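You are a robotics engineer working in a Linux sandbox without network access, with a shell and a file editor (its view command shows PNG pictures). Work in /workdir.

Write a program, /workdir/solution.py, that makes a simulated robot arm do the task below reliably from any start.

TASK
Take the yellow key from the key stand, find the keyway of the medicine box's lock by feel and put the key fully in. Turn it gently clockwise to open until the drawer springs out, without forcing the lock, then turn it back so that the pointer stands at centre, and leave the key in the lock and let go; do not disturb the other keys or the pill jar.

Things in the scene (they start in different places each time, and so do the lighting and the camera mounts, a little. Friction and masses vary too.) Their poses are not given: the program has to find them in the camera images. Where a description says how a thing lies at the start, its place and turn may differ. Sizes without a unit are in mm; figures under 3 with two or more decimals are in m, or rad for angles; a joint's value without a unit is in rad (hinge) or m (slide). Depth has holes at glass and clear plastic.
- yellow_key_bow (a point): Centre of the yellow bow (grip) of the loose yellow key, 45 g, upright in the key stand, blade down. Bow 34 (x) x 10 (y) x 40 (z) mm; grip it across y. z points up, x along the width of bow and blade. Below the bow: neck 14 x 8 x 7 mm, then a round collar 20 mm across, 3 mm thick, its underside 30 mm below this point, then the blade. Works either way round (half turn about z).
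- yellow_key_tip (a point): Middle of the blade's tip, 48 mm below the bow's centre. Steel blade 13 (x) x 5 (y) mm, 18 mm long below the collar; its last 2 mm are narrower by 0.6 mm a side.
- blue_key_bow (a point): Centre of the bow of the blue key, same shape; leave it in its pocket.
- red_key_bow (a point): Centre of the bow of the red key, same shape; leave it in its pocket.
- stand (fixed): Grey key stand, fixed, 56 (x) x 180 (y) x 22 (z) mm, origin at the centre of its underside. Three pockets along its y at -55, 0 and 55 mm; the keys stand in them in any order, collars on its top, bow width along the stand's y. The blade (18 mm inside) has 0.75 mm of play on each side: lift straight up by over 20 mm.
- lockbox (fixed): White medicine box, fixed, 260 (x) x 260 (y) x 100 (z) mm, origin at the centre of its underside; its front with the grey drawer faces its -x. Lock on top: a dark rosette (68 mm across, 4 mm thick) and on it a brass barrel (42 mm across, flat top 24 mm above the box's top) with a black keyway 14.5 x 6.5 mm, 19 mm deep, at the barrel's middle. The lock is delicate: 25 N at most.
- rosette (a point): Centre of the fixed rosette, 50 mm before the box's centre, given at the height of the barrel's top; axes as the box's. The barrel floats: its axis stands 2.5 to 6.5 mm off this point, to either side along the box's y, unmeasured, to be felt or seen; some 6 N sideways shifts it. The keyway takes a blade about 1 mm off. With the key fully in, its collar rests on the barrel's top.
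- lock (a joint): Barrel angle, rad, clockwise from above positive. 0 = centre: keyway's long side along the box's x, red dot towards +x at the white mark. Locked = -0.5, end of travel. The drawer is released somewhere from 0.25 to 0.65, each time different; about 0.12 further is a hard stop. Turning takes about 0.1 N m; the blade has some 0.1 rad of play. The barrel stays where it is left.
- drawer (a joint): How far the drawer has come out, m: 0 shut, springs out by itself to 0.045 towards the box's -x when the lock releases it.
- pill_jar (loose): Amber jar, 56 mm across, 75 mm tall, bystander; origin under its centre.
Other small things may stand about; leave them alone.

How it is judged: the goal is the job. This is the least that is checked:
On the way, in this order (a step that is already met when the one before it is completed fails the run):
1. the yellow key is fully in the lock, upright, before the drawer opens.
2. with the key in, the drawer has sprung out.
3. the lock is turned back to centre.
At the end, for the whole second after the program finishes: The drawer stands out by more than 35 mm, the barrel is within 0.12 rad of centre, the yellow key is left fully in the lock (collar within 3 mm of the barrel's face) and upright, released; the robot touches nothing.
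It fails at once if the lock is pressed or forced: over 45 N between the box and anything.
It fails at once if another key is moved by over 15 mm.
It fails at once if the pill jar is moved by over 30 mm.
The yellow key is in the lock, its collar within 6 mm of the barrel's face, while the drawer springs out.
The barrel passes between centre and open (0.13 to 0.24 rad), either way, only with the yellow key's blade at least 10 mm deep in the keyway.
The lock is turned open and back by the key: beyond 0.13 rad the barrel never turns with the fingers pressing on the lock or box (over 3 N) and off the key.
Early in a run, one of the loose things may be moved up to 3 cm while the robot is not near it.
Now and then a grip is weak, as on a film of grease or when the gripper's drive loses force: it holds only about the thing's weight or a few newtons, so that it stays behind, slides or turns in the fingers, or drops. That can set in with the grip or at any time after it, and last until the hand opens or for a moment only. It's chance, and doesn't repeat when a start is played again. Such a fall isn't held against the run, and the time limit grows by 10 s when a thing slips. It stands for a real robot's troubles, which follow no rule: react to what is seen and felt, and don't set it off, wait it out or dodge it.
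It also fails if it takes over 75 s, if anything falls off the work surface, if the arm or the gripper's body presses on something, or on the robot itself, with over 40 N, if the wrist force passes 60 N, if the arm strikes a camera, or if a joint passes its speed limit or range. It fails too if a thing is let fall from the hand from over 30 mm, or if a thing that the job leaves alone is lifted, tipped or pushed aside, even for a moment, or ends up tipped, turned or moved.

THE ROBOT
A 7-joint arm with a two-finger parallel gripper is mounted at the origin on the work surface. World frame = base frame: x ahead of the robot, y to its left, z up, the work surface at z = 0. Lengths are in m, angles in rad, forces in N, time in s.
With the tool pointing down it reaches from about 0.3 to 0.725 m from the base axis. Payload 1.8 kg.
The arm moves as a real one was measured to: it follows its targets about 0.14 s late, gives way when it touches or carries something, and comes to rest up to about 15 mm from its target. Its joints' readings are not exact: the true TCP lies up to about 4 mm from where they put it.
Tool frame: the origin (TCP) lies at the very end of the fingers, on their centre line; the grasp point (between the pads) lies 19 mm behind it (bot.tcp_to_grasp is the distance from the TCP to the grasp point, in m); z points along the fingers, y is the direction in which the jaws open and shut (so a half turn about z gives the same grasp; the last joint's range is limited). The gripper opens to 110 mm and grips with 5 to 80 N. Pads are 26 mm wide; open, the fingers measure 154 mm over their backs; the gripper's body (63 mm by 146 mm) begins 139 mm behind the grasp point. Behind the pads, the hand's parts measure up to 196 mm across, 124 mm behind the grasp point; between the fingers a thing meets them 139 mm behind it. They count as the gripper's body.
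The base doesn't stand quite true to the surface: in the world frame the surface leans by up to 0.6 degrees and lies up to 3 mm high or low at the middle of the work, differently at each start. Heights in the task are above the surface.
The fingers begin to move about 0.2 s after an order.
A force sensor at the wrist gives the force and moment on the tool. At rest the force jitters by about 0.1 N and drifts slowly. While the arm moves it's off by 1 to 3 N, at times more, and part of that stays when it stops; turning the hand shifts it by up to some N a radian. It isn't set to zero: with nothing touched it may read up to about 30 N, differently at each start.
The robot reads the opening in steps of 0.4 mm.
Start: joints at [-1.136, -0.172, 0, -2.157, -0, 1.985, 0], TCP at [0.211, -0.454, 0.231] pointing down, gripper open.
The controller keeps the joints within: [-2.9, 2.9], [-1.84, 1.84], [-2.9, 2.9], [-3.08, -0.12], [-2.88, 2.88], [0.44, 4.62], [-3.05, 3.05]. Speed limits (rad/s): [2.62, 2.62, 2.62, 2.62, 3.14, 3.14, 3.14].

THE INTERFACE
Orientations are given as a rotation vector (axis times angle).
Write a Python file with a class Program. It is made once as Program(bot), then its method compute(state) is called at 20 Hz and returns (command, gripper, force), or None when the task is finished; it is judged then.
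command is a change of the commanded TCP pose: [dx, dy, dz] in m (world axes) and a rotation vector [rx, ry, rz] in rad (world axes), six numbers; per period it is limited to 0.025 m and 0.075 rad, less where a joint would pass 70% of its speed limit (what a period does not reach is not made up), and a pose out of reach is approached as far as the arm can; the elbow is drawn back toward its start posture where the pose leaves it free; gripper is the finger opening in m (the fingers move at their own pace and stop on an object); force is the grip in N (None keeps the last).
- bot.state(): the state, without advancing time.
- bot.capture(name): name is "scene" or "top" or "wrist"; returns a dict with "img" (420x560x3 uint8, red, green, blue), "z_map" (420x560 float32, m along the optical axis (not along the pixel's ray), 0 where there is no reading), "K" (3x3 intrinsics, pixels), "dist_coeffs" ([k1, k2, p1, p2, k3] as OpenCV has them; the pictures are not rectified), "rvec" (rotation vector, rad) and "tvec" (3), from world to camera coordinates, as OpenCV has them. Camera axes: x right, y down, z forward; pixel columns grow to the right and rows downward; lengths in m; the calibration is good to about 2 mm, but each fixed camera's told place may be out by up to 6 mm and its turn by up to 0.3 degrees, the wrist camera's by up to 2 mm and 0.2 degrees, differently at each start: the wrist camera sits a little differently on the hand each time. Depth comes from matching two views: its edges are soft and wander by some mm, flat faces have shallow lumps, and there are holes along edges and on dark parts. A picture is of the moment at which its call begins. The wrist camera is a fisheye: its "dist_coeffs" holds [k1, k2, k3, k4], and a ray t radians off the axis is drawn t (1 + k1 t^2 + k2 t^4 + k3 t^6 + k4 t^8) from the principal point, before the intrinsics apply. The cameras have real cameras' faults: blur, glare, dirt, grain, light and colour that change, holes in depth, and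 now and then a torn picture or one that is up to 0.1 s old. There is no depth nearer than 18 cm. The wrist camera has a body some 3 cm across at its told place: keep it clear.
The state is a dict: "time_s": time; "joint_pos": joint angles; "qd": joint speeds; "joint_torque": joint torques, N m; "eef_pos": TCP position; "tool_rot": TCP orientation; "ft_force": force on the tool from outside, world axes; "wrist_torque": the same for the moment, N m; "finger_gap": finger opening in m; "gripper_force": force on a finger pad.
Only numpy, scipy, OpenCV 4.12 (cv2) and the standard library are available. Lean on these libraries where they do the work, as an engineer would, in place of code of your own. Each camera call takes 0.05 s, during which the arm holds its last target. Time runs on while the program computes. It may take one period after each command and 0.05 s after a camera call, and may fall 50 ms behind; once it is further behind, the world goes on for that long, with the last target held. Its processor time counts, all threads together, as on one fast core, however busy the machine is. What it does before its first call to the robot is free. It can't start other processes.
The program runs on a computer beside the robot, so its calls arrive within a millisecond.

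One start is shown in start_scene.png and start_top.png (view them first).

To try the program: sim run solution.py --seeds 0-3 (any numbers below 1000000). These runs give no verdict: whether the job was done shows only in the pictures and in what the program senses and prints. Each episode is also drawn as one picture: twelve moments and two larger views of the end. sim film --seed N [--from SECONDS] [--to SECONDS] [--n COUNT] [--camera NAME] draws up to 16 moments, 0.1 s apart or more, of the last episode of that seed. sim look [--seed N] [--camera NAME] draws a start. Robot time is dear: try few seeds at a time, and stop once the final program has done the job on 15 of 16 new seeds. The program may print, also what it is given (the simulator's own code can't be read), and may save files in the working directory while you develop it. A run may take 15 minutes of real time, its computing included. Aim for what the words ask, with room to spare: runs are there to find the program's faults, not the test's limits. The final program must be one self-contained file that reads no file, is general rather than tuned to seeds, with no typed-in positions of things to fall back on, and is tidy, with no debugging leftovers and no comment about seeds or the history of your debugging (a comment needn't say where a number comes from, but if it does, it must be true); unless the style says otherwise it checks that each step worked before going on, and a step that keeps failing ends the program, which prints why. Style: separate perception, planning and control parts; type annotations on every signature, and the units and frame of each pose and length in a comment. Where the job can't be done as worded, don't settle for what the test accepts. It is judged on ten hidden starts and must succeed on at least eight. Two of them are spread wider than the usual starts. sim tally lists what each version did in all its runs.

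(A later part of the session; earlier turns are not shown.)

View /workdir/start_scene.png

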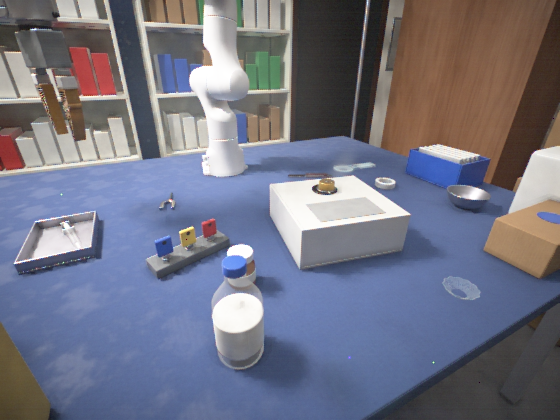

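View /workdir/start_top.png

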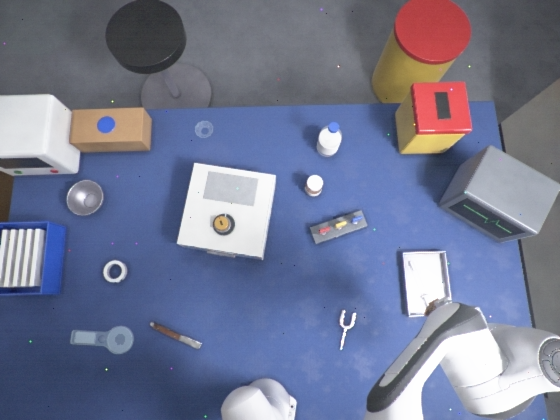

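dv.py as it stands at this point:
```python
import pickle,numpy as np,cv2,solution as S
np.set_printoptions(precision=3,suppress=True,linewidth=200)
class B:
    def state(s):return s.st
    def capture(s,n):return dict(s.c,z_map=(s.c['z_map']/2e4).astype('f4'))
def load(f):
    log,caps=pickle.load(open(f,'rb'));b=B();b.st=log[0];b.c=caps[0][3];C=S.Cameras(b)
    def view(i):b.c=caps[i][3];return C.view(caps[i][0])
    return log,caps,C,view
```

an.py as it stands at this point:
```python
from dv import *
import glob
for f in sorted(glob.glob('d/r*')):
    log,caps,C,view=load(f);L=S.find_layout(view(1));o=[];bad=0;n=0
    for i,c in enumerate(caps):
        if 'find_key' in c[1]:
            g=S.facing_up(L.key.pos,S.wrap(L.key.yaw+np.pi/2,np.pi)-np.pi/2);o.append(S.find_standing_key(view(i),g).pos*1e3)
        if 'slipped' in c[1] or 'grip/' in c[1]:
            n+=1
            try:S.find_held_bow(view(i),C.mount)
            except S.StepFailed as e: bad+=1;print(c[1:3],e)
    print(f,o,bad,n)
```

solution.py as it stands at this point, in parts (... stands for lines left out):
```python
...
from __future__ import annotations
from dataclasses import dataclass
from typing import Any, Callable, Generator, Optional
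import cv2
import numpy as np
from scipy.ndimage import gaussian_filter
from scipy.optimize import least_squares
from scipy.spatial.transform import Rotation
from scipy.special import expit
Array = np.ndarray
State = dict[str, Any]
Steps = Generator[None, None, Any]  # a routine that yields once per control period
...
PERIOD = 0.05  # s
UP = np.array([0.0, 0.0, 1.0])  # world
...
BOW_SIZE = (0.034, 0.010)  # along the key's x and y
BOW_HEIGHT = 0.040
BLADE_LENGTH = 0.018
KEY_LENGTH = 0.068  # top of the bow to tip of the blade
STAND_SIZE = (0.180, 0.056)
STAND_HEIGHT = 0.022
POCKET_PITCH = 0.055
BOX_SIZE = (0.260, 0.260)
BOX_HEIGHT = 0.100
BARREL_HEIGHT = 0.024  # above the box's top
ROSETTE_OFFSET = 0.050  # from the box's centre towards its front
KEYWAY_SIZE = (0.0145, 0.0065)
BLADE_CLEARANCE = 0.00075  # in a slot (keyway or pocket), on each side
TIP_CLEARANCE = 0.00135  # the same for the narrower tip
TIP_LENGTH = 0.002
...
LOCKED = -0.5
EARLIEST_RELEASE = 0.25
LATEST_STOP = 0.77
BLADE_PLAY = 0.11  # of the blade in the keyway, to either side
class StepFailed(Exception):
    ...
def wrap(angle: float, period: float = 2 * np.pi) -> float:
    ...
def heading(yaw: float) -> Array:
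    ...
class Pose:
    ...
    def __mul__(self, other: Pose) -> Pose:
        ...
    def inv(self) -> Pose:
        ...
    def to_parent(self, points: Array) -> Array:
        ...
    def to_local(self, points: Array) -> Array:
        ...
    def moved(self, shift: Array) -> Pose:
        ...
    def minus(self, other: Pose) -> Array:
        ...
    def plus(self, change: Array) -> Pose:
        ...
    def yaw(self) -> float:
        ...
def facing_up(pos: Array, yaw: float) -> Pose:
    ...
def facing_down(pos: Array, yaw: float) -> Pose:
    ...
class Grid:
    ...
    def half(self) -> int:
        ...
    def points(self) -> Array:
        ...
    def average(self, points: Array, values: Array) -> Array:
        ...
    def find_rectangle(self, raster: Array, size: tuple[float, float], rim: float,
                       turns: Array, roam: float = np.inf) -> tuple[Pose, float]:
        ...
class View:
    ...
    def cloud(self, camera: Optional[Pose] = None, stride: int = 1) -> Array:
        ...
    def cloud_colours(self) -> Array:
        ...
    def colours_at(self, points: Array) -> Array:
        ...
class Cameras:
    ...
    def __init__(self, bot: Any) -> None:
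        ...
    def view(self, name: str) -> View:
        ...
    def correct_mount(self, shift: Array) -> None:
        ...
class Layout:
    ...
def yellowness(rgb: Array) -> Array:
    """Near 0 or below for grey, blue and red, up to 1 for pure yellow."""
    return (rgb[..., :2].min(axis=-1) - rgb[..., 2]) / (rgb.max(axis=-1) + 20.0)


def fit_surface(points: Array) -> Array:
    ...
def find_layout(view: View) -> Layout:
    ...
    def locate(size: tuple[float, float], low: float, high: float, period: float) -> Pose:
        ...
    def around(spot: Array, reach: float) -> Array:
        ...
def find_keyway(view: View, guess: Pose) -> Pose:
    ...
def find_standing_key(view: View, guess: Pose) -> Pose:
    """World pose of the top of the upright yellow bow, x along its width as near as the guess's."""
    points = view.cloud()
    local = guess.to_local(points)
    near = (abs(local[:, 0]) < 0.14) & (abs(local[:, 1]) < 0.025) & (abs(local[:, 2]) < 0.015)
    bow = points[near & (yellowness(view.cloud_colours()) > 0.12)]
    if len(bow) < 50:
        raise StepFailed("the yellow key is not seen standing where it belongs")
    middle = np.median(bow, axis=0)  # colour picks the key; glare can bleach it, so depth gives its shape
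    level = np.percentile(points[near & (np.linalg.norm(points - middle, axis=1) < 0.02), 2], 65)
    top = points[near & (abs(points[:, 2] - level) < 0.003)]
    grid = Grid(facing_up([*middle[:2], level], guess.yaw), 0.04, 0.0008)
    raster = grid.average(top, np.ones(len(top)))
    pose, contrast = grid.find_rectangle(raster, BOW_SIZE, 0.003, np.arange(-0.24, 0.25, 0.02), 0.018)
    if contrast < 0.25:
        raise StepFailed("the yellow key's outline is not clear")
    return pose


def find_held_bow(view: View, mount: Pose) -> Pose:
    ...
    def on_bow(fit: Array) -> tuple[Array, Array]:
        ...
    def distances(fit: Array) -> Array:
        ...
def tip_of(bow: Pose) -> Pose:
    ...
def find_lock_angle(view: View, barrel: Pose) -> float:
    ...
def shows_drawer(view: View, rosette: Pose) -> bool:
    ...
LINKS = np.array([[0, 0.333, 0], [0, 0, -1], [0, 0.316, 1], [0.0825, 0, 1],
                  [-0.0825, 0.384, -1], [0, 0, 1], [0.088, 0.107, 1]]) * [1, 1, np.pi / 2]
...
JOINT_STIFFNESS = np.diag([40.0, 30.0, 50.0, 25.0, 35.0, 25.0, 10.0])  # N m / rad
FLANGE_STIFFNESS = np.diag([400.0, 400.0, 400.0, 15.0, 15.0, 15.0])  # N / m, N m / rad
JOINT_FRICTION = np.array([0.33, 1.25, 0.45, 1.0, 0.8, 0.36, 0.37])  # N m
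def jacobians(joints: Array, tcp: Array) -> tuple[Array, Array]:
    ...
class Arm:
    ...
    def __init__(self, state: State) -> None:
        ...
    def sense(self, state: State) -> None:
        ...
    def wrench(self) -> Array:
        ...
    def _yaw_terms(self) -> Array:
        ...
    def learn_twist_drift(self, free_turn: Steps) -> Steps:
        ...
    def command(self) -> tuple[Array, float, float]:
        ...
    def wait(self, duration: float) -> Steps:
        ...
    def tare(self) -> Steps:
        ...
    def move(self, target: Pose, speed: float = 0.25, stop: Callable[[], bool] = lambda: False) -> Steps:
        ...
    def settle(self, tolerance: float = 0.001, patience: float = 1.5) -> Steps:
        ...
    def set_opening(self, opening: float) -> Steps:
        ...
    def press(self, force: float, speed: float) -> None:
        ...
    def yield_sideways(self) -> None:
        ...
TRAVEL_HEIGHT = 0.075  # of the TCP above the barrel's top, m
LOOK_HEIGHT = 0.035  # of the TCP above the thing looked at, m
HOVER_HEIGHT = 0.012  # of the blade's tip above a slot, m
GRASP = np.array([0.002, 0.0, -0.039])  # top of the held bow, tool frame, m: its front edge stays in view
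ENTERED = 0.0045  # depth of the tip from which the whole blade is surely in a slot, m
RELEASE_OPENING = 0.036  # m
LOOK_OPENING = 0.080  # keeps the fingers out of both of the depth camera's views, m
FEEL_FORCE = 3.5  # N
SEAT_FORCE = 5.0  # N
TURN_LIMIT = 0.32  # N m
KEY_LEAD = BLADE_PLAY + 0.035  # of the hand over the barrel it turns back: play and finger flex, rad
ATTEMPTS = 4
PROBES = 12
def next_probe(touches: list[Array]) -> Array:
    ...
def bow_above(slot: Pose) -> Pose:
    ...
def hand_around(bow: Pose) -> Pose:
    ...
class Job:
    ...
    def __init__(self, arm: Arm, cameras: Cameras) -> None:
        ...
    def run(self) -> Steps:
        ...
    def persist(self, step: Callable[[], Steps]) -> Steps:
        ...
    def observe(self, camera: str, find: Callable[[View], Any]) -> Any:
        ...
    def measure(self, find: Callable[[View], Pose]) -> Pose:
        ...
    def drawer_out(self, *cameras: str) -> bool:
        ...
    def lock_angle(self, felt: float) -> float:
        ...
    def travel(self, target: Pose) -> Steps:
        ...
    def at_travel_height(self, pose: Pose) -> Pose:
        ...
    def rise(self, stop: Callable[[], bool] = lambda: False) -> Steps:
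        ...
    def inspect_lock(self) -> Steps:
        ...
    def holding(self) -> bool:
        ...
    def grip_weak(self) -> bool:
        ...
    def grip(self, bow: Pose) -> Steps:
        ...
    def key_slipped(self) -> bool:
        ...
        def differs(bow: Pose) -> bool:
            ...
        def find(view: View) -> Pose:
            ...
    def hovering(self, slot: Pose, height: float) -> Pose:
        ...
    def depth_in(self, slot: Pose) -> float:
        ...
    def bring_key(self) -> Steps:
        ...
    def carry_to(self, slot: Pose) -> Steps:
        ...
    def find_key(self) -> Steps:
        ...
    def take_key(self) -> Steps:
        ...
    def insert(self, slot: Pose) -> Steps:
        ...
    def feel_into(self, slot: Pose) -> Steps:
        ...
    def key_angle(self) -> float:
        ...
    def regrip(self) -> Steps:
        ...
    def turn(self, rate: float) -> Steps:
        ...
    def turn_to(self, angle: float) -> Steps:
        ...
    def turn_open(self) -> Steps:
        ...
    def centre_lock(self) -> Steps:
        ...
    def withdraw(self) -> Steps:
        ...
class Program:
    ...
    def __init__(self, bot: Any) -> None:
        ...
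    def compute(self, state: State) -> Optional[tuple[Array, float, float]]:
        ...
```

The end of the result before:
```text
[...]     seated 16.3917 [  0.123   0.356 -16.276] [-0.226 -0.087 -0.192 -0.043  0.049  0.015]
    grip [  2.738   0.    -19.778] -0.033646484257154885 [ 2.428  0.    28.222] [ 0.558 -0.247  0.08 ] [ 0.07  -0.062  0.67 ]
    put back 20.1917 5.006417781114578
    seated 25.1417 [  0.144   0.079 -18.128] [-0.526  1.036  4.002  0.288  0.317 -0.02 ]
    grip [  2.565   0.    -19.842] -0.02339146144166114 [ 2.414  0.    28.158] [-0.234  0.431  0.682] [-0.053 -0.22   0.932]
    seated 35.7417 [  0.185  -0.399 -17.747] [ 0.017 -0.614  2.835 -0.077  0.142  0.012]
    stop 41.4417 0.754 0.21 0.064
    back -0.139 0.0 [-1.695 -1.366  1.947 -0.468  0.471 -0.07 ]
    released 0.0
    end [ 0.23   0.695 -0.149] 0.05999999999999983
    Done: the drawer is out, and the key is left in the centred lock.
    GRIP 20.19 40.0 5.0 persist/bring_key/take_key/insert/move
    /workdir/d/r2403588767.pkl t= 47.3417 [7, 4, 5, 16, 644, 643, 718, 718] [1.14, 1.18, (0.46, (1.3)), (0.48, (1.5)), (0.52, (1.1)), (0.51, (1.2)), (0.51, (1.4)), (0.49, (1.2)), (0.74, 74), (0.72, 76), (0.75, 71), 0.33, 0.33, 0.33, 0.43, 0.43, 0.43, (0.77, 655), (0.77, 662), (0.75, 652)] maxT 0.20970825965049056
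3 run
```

```bash
cd /workdir; cat > an.py <<'E'
from dv import *
import glob
ims=[]
for f in sorted(glob.glob('d/r*')):
    log,caps,C,view=load(f);t=view(1);L=S.find_layout(t)
    st=[np.percentile(S.yellowness(t.colours_at(S.Grid(L.key.moved(n*.055*S.heading(L.key.yaw)),.02,.002).points())),93) for n in(-2,-1,0,1,2)]
    i=[i for i,c in enumerate(caps) if 'find_key' in c[1]][0];v=view(i)
    l=L.key.to_local(v.cloud());y=S.yellowness(v.cloud_colours())
    near=(abs(l[:,0])<.14)&(abs(l[:,1])<.025)&(l[:,2]<.015)&(l[:,2]>-.03);me=near&(abs(l[:,0])<.028)
    print(f,np.round(st,2),[int((y[me]>k).sum()) for k in(.04,.06,.12)],[int((y[near&~me]>k).sum()) for k in(.04,.06,.12)],me.sum())
    if '24035' in f or '24003' in f: ims.append(cv2.resize(v.image[100:320,230:380,::-1],None,fx=3,fy=3))
cv2.imwrite('m.png',np.hstack(ims))
E
OMP_NUM_THREADS=1 python3 an.py
```

View /workdir/m.png

```text
d/r1102126723.pkl [ 0.   -0.03  0.25 -0.36 -0.36] [679, 679, 667] [0, 0, 0] 685
d/r1136617962.pkl [-0.44 -0.15  0.25 -0.08 -0.17] [619, 617, 611] [0, 0, 0] 633
d/r1137472621.pkl [-0.34 -0.03  0.2  -0.1  -0.22] [717, 712, 693] [41, 0, 0] 719
d/r1150596000.pkl [-0.01 -0.03  0.24 -0.15 -0.38] [686, 684, 680] [0, 0, 0] 698
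d/r1355341610.pkl [-0.02  0.    0.28 -0.08 -0.32] [626, 620, 612] [9, 0, 0] 627
d/r1376729414.pkl [-0.35 -0.09  0.28 -0.07 -0.02] [646, 646, 646] [0, 0, 0] 660
d/r2111149648.pkl [-0.37 -0.05  0.33 -0.05 -0.01] [640, 627, 545] [8, 7, 3] 705
d/r2120888142.pkl [-0.03  0.05  0.31 -0.04 -0.36] [554, 508, 411] [0, 0, 0] 654
d/r2400341670.pkl [-0.03  0.05  0.31 -0.04 -0.36] [550, 432, 269] [0, 0, 0] 734
d/r2403588767.pkl [-0.33 -0.3   0.33  0.01  0.02] [530, 382, 86] [0, 0, 0] 658
d/r2408188613.pkl [-0.03 -0.    0.28  0.   -0.31] [633, 633, 620] [7, 7, 7] 643
d/r381260231.pkl [ 0.   -0.02  0.21  0.   -0.04] [568, 567, 547] [0, 0, 0] 587
d/r386587335.pkl [-0.41 -0.05  0.28 -0.06 -0.02] [706, 705, 704] [574, 114, 0] 707
```

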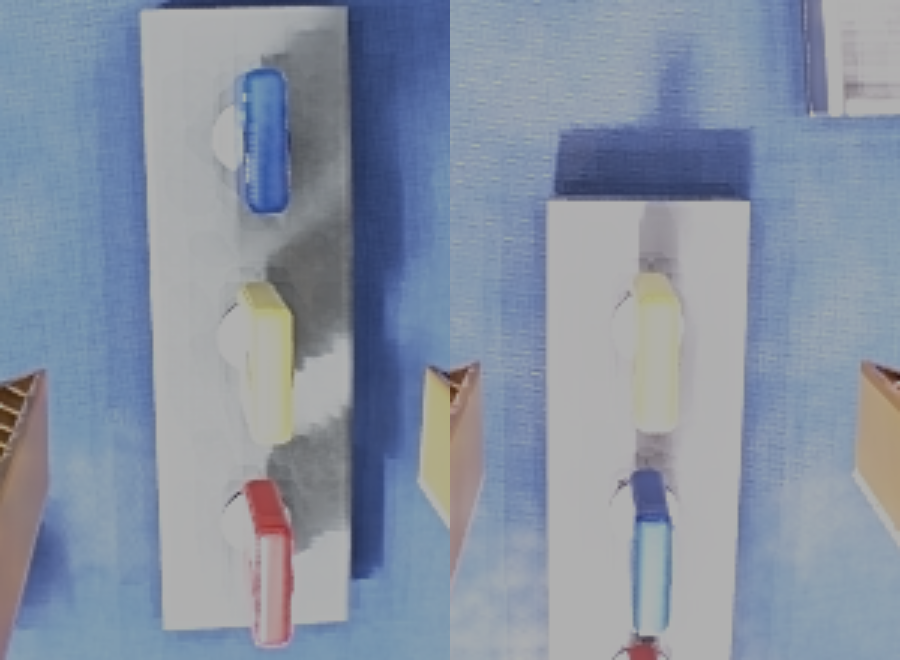

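```bash
cd /workdir; cat > patch.py <<'E'
import sys
s=open(sys.argv[1]).read()
def rep(a,b):
    global s
    assert s.count(a)==1,a
    s=s.replace(a,b)
rep('''    return (rgb[..., :2].min(axis=-1) - rgb[..., 2]) / (rgb.max(axis=-1) + 20.0)
''','''    red, green, blue = np.moveaxis(rgb, -1, 0)
    return (np.minimum(red, green) - blue - 0.3 * abs(red - green)) / (rgb.max(axis=-1) + 20.0)
''')
rep('''    bow = points[near & (yellowness(view.cloud_colours()) > 0.12)]
''','''    yellow = yellowness(view.cloud_colours()) * near
    bow = points[yellow > max(0.035, 0.5 * np.sort(yellow)[-50])]
''')
open(sys.argv[1],'w').write(s)
E
python3 patch.py solution.py; python3 patch.py with_prints.py
cat > an2.py <<'E'
from dv import *
import glob
for f in sorted(glob.glob('d/r*')):
    log,caps,C,view=load(f);L=S.find_layout(view(1));g=S.facing_up(L.key.pos,S.wrap(L.key.yaw+np.pi/2,np.pi)-np.pi/2)
    print([ (S.find_standing_key(view(i),g).pos*1e3).round(1) for i,c in enumerate(caps) if 'find_key' in c[1]])
E
OMP_NUM_THREADS=1 python3 an2.py && awk 'length>110' solution.py; md5sum solution.py; sim run solution.py --seeds 200-215 | grep -v drawn
```

```text
[array([ 524.7, -415. ,   70.6])]
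[array([ 456. , -160.3,   75. ])]
[array([ 574.5, -217.5,   75.7])]
[array([ 385.1, -199.7,   70.4])]
[array([ 473.1, -162.6,   76.1])]
[array([ 583.5, -147.5,   72.3])]
[array([ 526.1, -218.7,   73.7])]
[array([ 523.7, -285. ,   76.7])]
[array([ 523.9, -285.3,   76.8])]
[array([ 493.3, -394.1,   70.8])]
[array([ 496.8, -121.9,   76.9])]
[array([ 593. , -121. ,   73.9])]
[array([ 421.5, -211.1,   72.7])]
d393fcec5d4ef96dc39e88ad34e69956  solution.py
seed 200: ran (36.12 s, 1.27 s of it while the program computed)
  peaks (forces smoothed over 0.04 s; joint_speed as a share of its limit): {'wrist_N': 2.47, 'joint_speed': 0.4}
  printed:
    Done: the drawer is out, and the key is left in the centred lock.
seed 201: ran (37.58 s, 1.93 s of it while the program computed)
  peaks (forces smoothed over 0.04 s; joint_speed as a share of its limit): {'wrist_N': 2.72, 'joint_speed': 0.4}
  printed:
    Done: the drawer is out, and the key is left in the centred lock.
seed 202: ran (37.48 s, 1.52 s of it while the program computed)
  peaks (forces smoothed over 0.04 s; joint_speed as a share of its limit): {'wrist_N': 4.26, 'joint_speed': 0.39}
  printed:
    Done: the drawer is out, and the key is left in the centred lock.
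seed 203: ran (35.78 s, 1.27 s of it while the program computed)
  peaks (forces smoothed over 0.04 s; joint_speed as a share of its limit): {'wrist_N': 3.66, 'joint_speed': 0.4}
  printed:
    Done: the drawer is out, and the key is left in the centred lock.
seed 204: ran (36.73 s, 1.63 s of it while the program computed)
  peaks (forces smoothed over 0.04 s; joint_speed as a share of its limit): {'wrist_N': 4.22, 'joint_speed': 0.39}
  printed:
    Done: the drawer is out, and the key is left in the centred lock.
seed 205: ran (35.3 s, 1.95 s of it while the program computed)
  peaks (forces smoothed over 0.04 s; joint_speed as a share of its limit): {'wrist_N': 5.57, 'joint_speed': 0.4}
  printed:
    Done: the drawer is out, and the key is left in the centred lock.
seed 206: ran (35.76 s, 1.81 s of it while the program computed)
  peaks (forces smoothed over 0.04 s; joint_speed as a share of its limit): {'wrist_N': 4.64, 'joint_speed': 0.4}
  printed:
    Done: the drawer is out, and the key is left in the centred lock.
seed 207: ran (40.11 s, 1.36 s of it while the program computed)
  peaks (forces smoothed over 0.04 s; joint_speed as a share of its limit): {'wrist_N': 4.51, 'joint_speed': 0.4}
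  printed:
    Done: the drawer is out, and the key is left in the centred lock.
seed 208: ran (40.17 s, 2.32 s of it while the program computed)
  peaks (forces smoothed over 0.04 s; joint_speed as a share of its limit): {'wrist_N': 4.63, 'joint_speed': 0.4}
  printed:
    Done: the drawer is out, and the key is left in the centred lock.
seed 209: ran (37.14 s, 2.04 s of it while the program computed)
  peaks (forces smoothed over 0.04 s; joint_speed as a share of its limit): {'wrist_N': 4.0, 'joint_speed': 0.4}
  printed:
    Done: the drawer is out, and the key is left in the centred lock.
seed 210: ran (38.88 s, 1.57 s of it while the program computed)
  peaks (forces smoothed over 0.04 s; joint_speed as a share of its limit): {'wrist_N': 2.82, 'joint_speed': 0.39}
  printed:
    Done: the drawer is out, and the key is left in the centred lock.
seed 211: ran (37.09 s, 1.89 s of it while the program computed)
  peaks (forces smoothed over 0.04 s; joint_speed as a share of its limit): {'wrist_N': 5.54, 'joint_speed': 0.39}
  printed:
    Done: the drawer is out, and the key is left in the centred lock.
seed 212: ran (39.18 s, 1.62 s of it while the program computed)
  peaks (forces smoothed over 0.04 s; joint_speed as a share of its limit): {'wrist_N': 3.57, 'joint_speed': 0.39}
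  printed:
    Done: the drawer is out, and the key is left in the centred lock.
seed 213: ran (36.89 s, 1.14 s of it while the program computed)
  peaks (forces smoothed over 0.04 s; joint_speed as a share of its limit): {'wrist_N': 2.74, 'joint_speed': 0.4}
  printed:
    Done: the drawer is out, and the key is left in the centred lock.
seed 214: ran (37.14 s, 1.49 s of it while the program computed)
  peaks (forces smoothed over 0.04 s; joint_speed as a share of its limit): {'wrist_N': 2.97, 'joint_speed': 0.39}
  printed:
    Done: the drawer is out, and the key is left in the centred lock.
seed 215: ran (39.98 s, 1.62 s of it while the program computed)
  peaks (forces smoothed over 0.04 s; joint_speed as a share of its limit): {'wrist_N': 4.03, 'joint_speed': 0.4}
  printed:
    Done: the drawer is out, and the key is left in the centred lock.
16 run
```

```bash
cd /workdir; python3 - <<'E'
import cv2,glob,numpy as np
T=[];W=[]
for s in range(200,216):
    im=cv2.imread(sorted(glob.glob(f'pics/film_*_{s}.png'))[-1])
    w=cv2.resize(im[840:1020,225:405],(300,300),interpolation=cv2.INTER_CUBIC);t=cv2.resize(im[770:1020,720:1020],(360,300),interpolation=cv2.INTER_CUBIC)
    cv2.putText(w,str(s),(5,20),0,.7,(0,0,255),2);T.append(np.hstack([w,t]))
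T+=[T[0]*0]*2
cv2.imwrite('m.png',np.vstack([np.hstack(T[i:i+3]) for i in range(0,18,3)]))
E
sim tally; md5sum solution.py; python3 - <<'E'
import ast
t=ast.parse(open('/workdir/solution.py').read())
print([f.name for f in ast.walk(t) if isinstance(f,ast.FunctionDef) and (f.returns is None or any(a.annotation is None for a in f.args.args if a.arg!='self'))])
E
```

View /workdir/m.png

```text
version 1, grab.py: 6 runs, on seeds 0-5; peak wrist force 0 N, highest fall 0 mm, largest shift of a thing to be left alone 0 mm
version 2, ex1.py: 1 runs, on seeds 0; peak wrist force 11 N, highest fall 0 mm, largest shift of a thing to be left alone 0 mm
version 3, dev.py: 2 runs, on seeds 1-2; peak wrist force 6 N, highest fall 0 mm, largest shift of a thing to be left alone 0 mm
version 4, dev.py: 6 runs, on seeds 2-7; peak wrist force 5 N, highest fall 0 mm, largest shift of a thing to be left alone 0 mm
version 5, dev.py: 10 runs, on seeds 5,8-16; peak wrist force 5 N, highest fall 0 mm, largest shift of a thing to be left alone 0 mm
version 6, dev2.py: 3 runs, on seeds 9,15,17; peak wrist force 8 N, highest fall 0 mm, largest shift of a thing to be left alone 0 mm
version 7, dev2.py: 4 runs, on seeds 15,18-20; peak wrist force 5 N, highest fall 0 mm, largest shift of a thing to be left alone 0 mm
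version 8, dev2.py: 2 runs, on seeds 21-22; peak wrist force 3 N, highest fall 0 mm, largest shift of a thing to be left alone 0 mm
version 9, solution.py: 8 runs, on seeds 100-107; peak wrist force 11 N, highest fall 0 mm, largest shift of a thing to be left alone 1 mm
version 10, dev.py: 2 runs, on seeds 100,105; peak wrist force 5 N, highest fall 0 mm, largest shift of a thing to be left alone 0 mm
version 11, dev2.py: 3 runs, on seeds 23-24,105; peak wrist force 5 N, highest fall 0 mm, largest shift of a thing to be left alone 0 mm
version 12, solution.py as it stands: 16 runs, on seeds 200-215; peak wrist force 6 N, highest fall 0 mm, largest shift of a thing to be left alone 0 mm
d393fcec5d4ef96dc39e88ad34e69956  solution.py
[]
```

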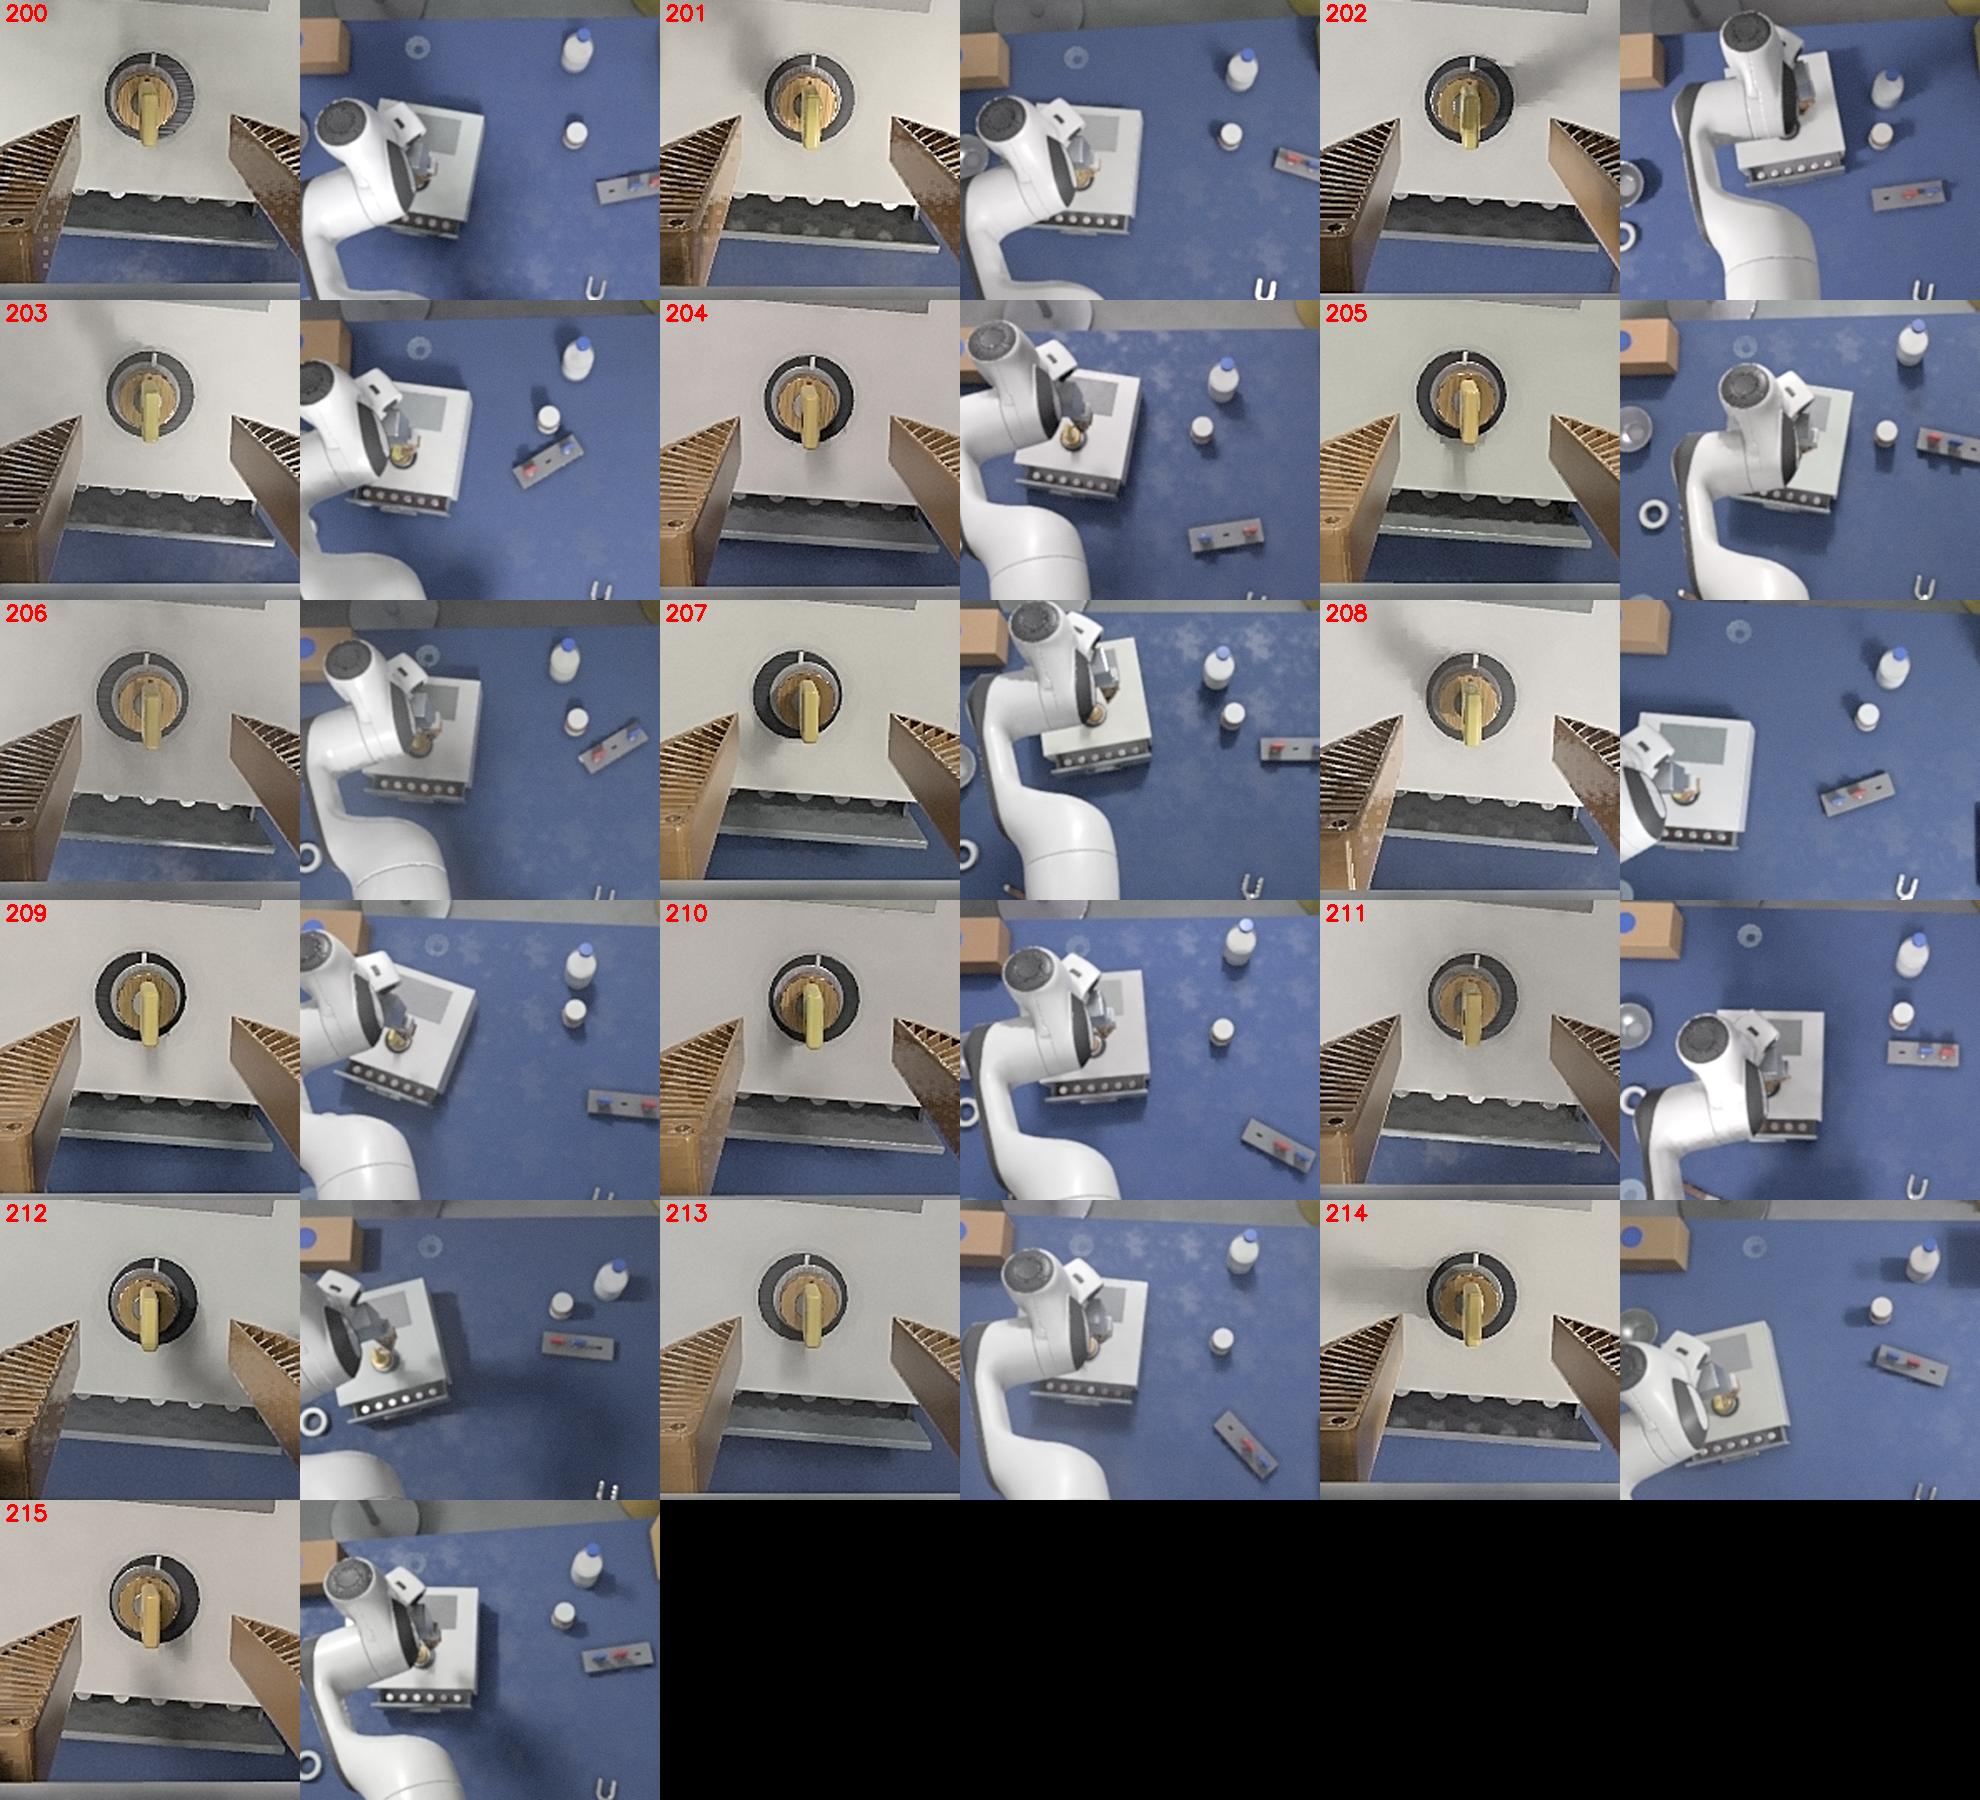

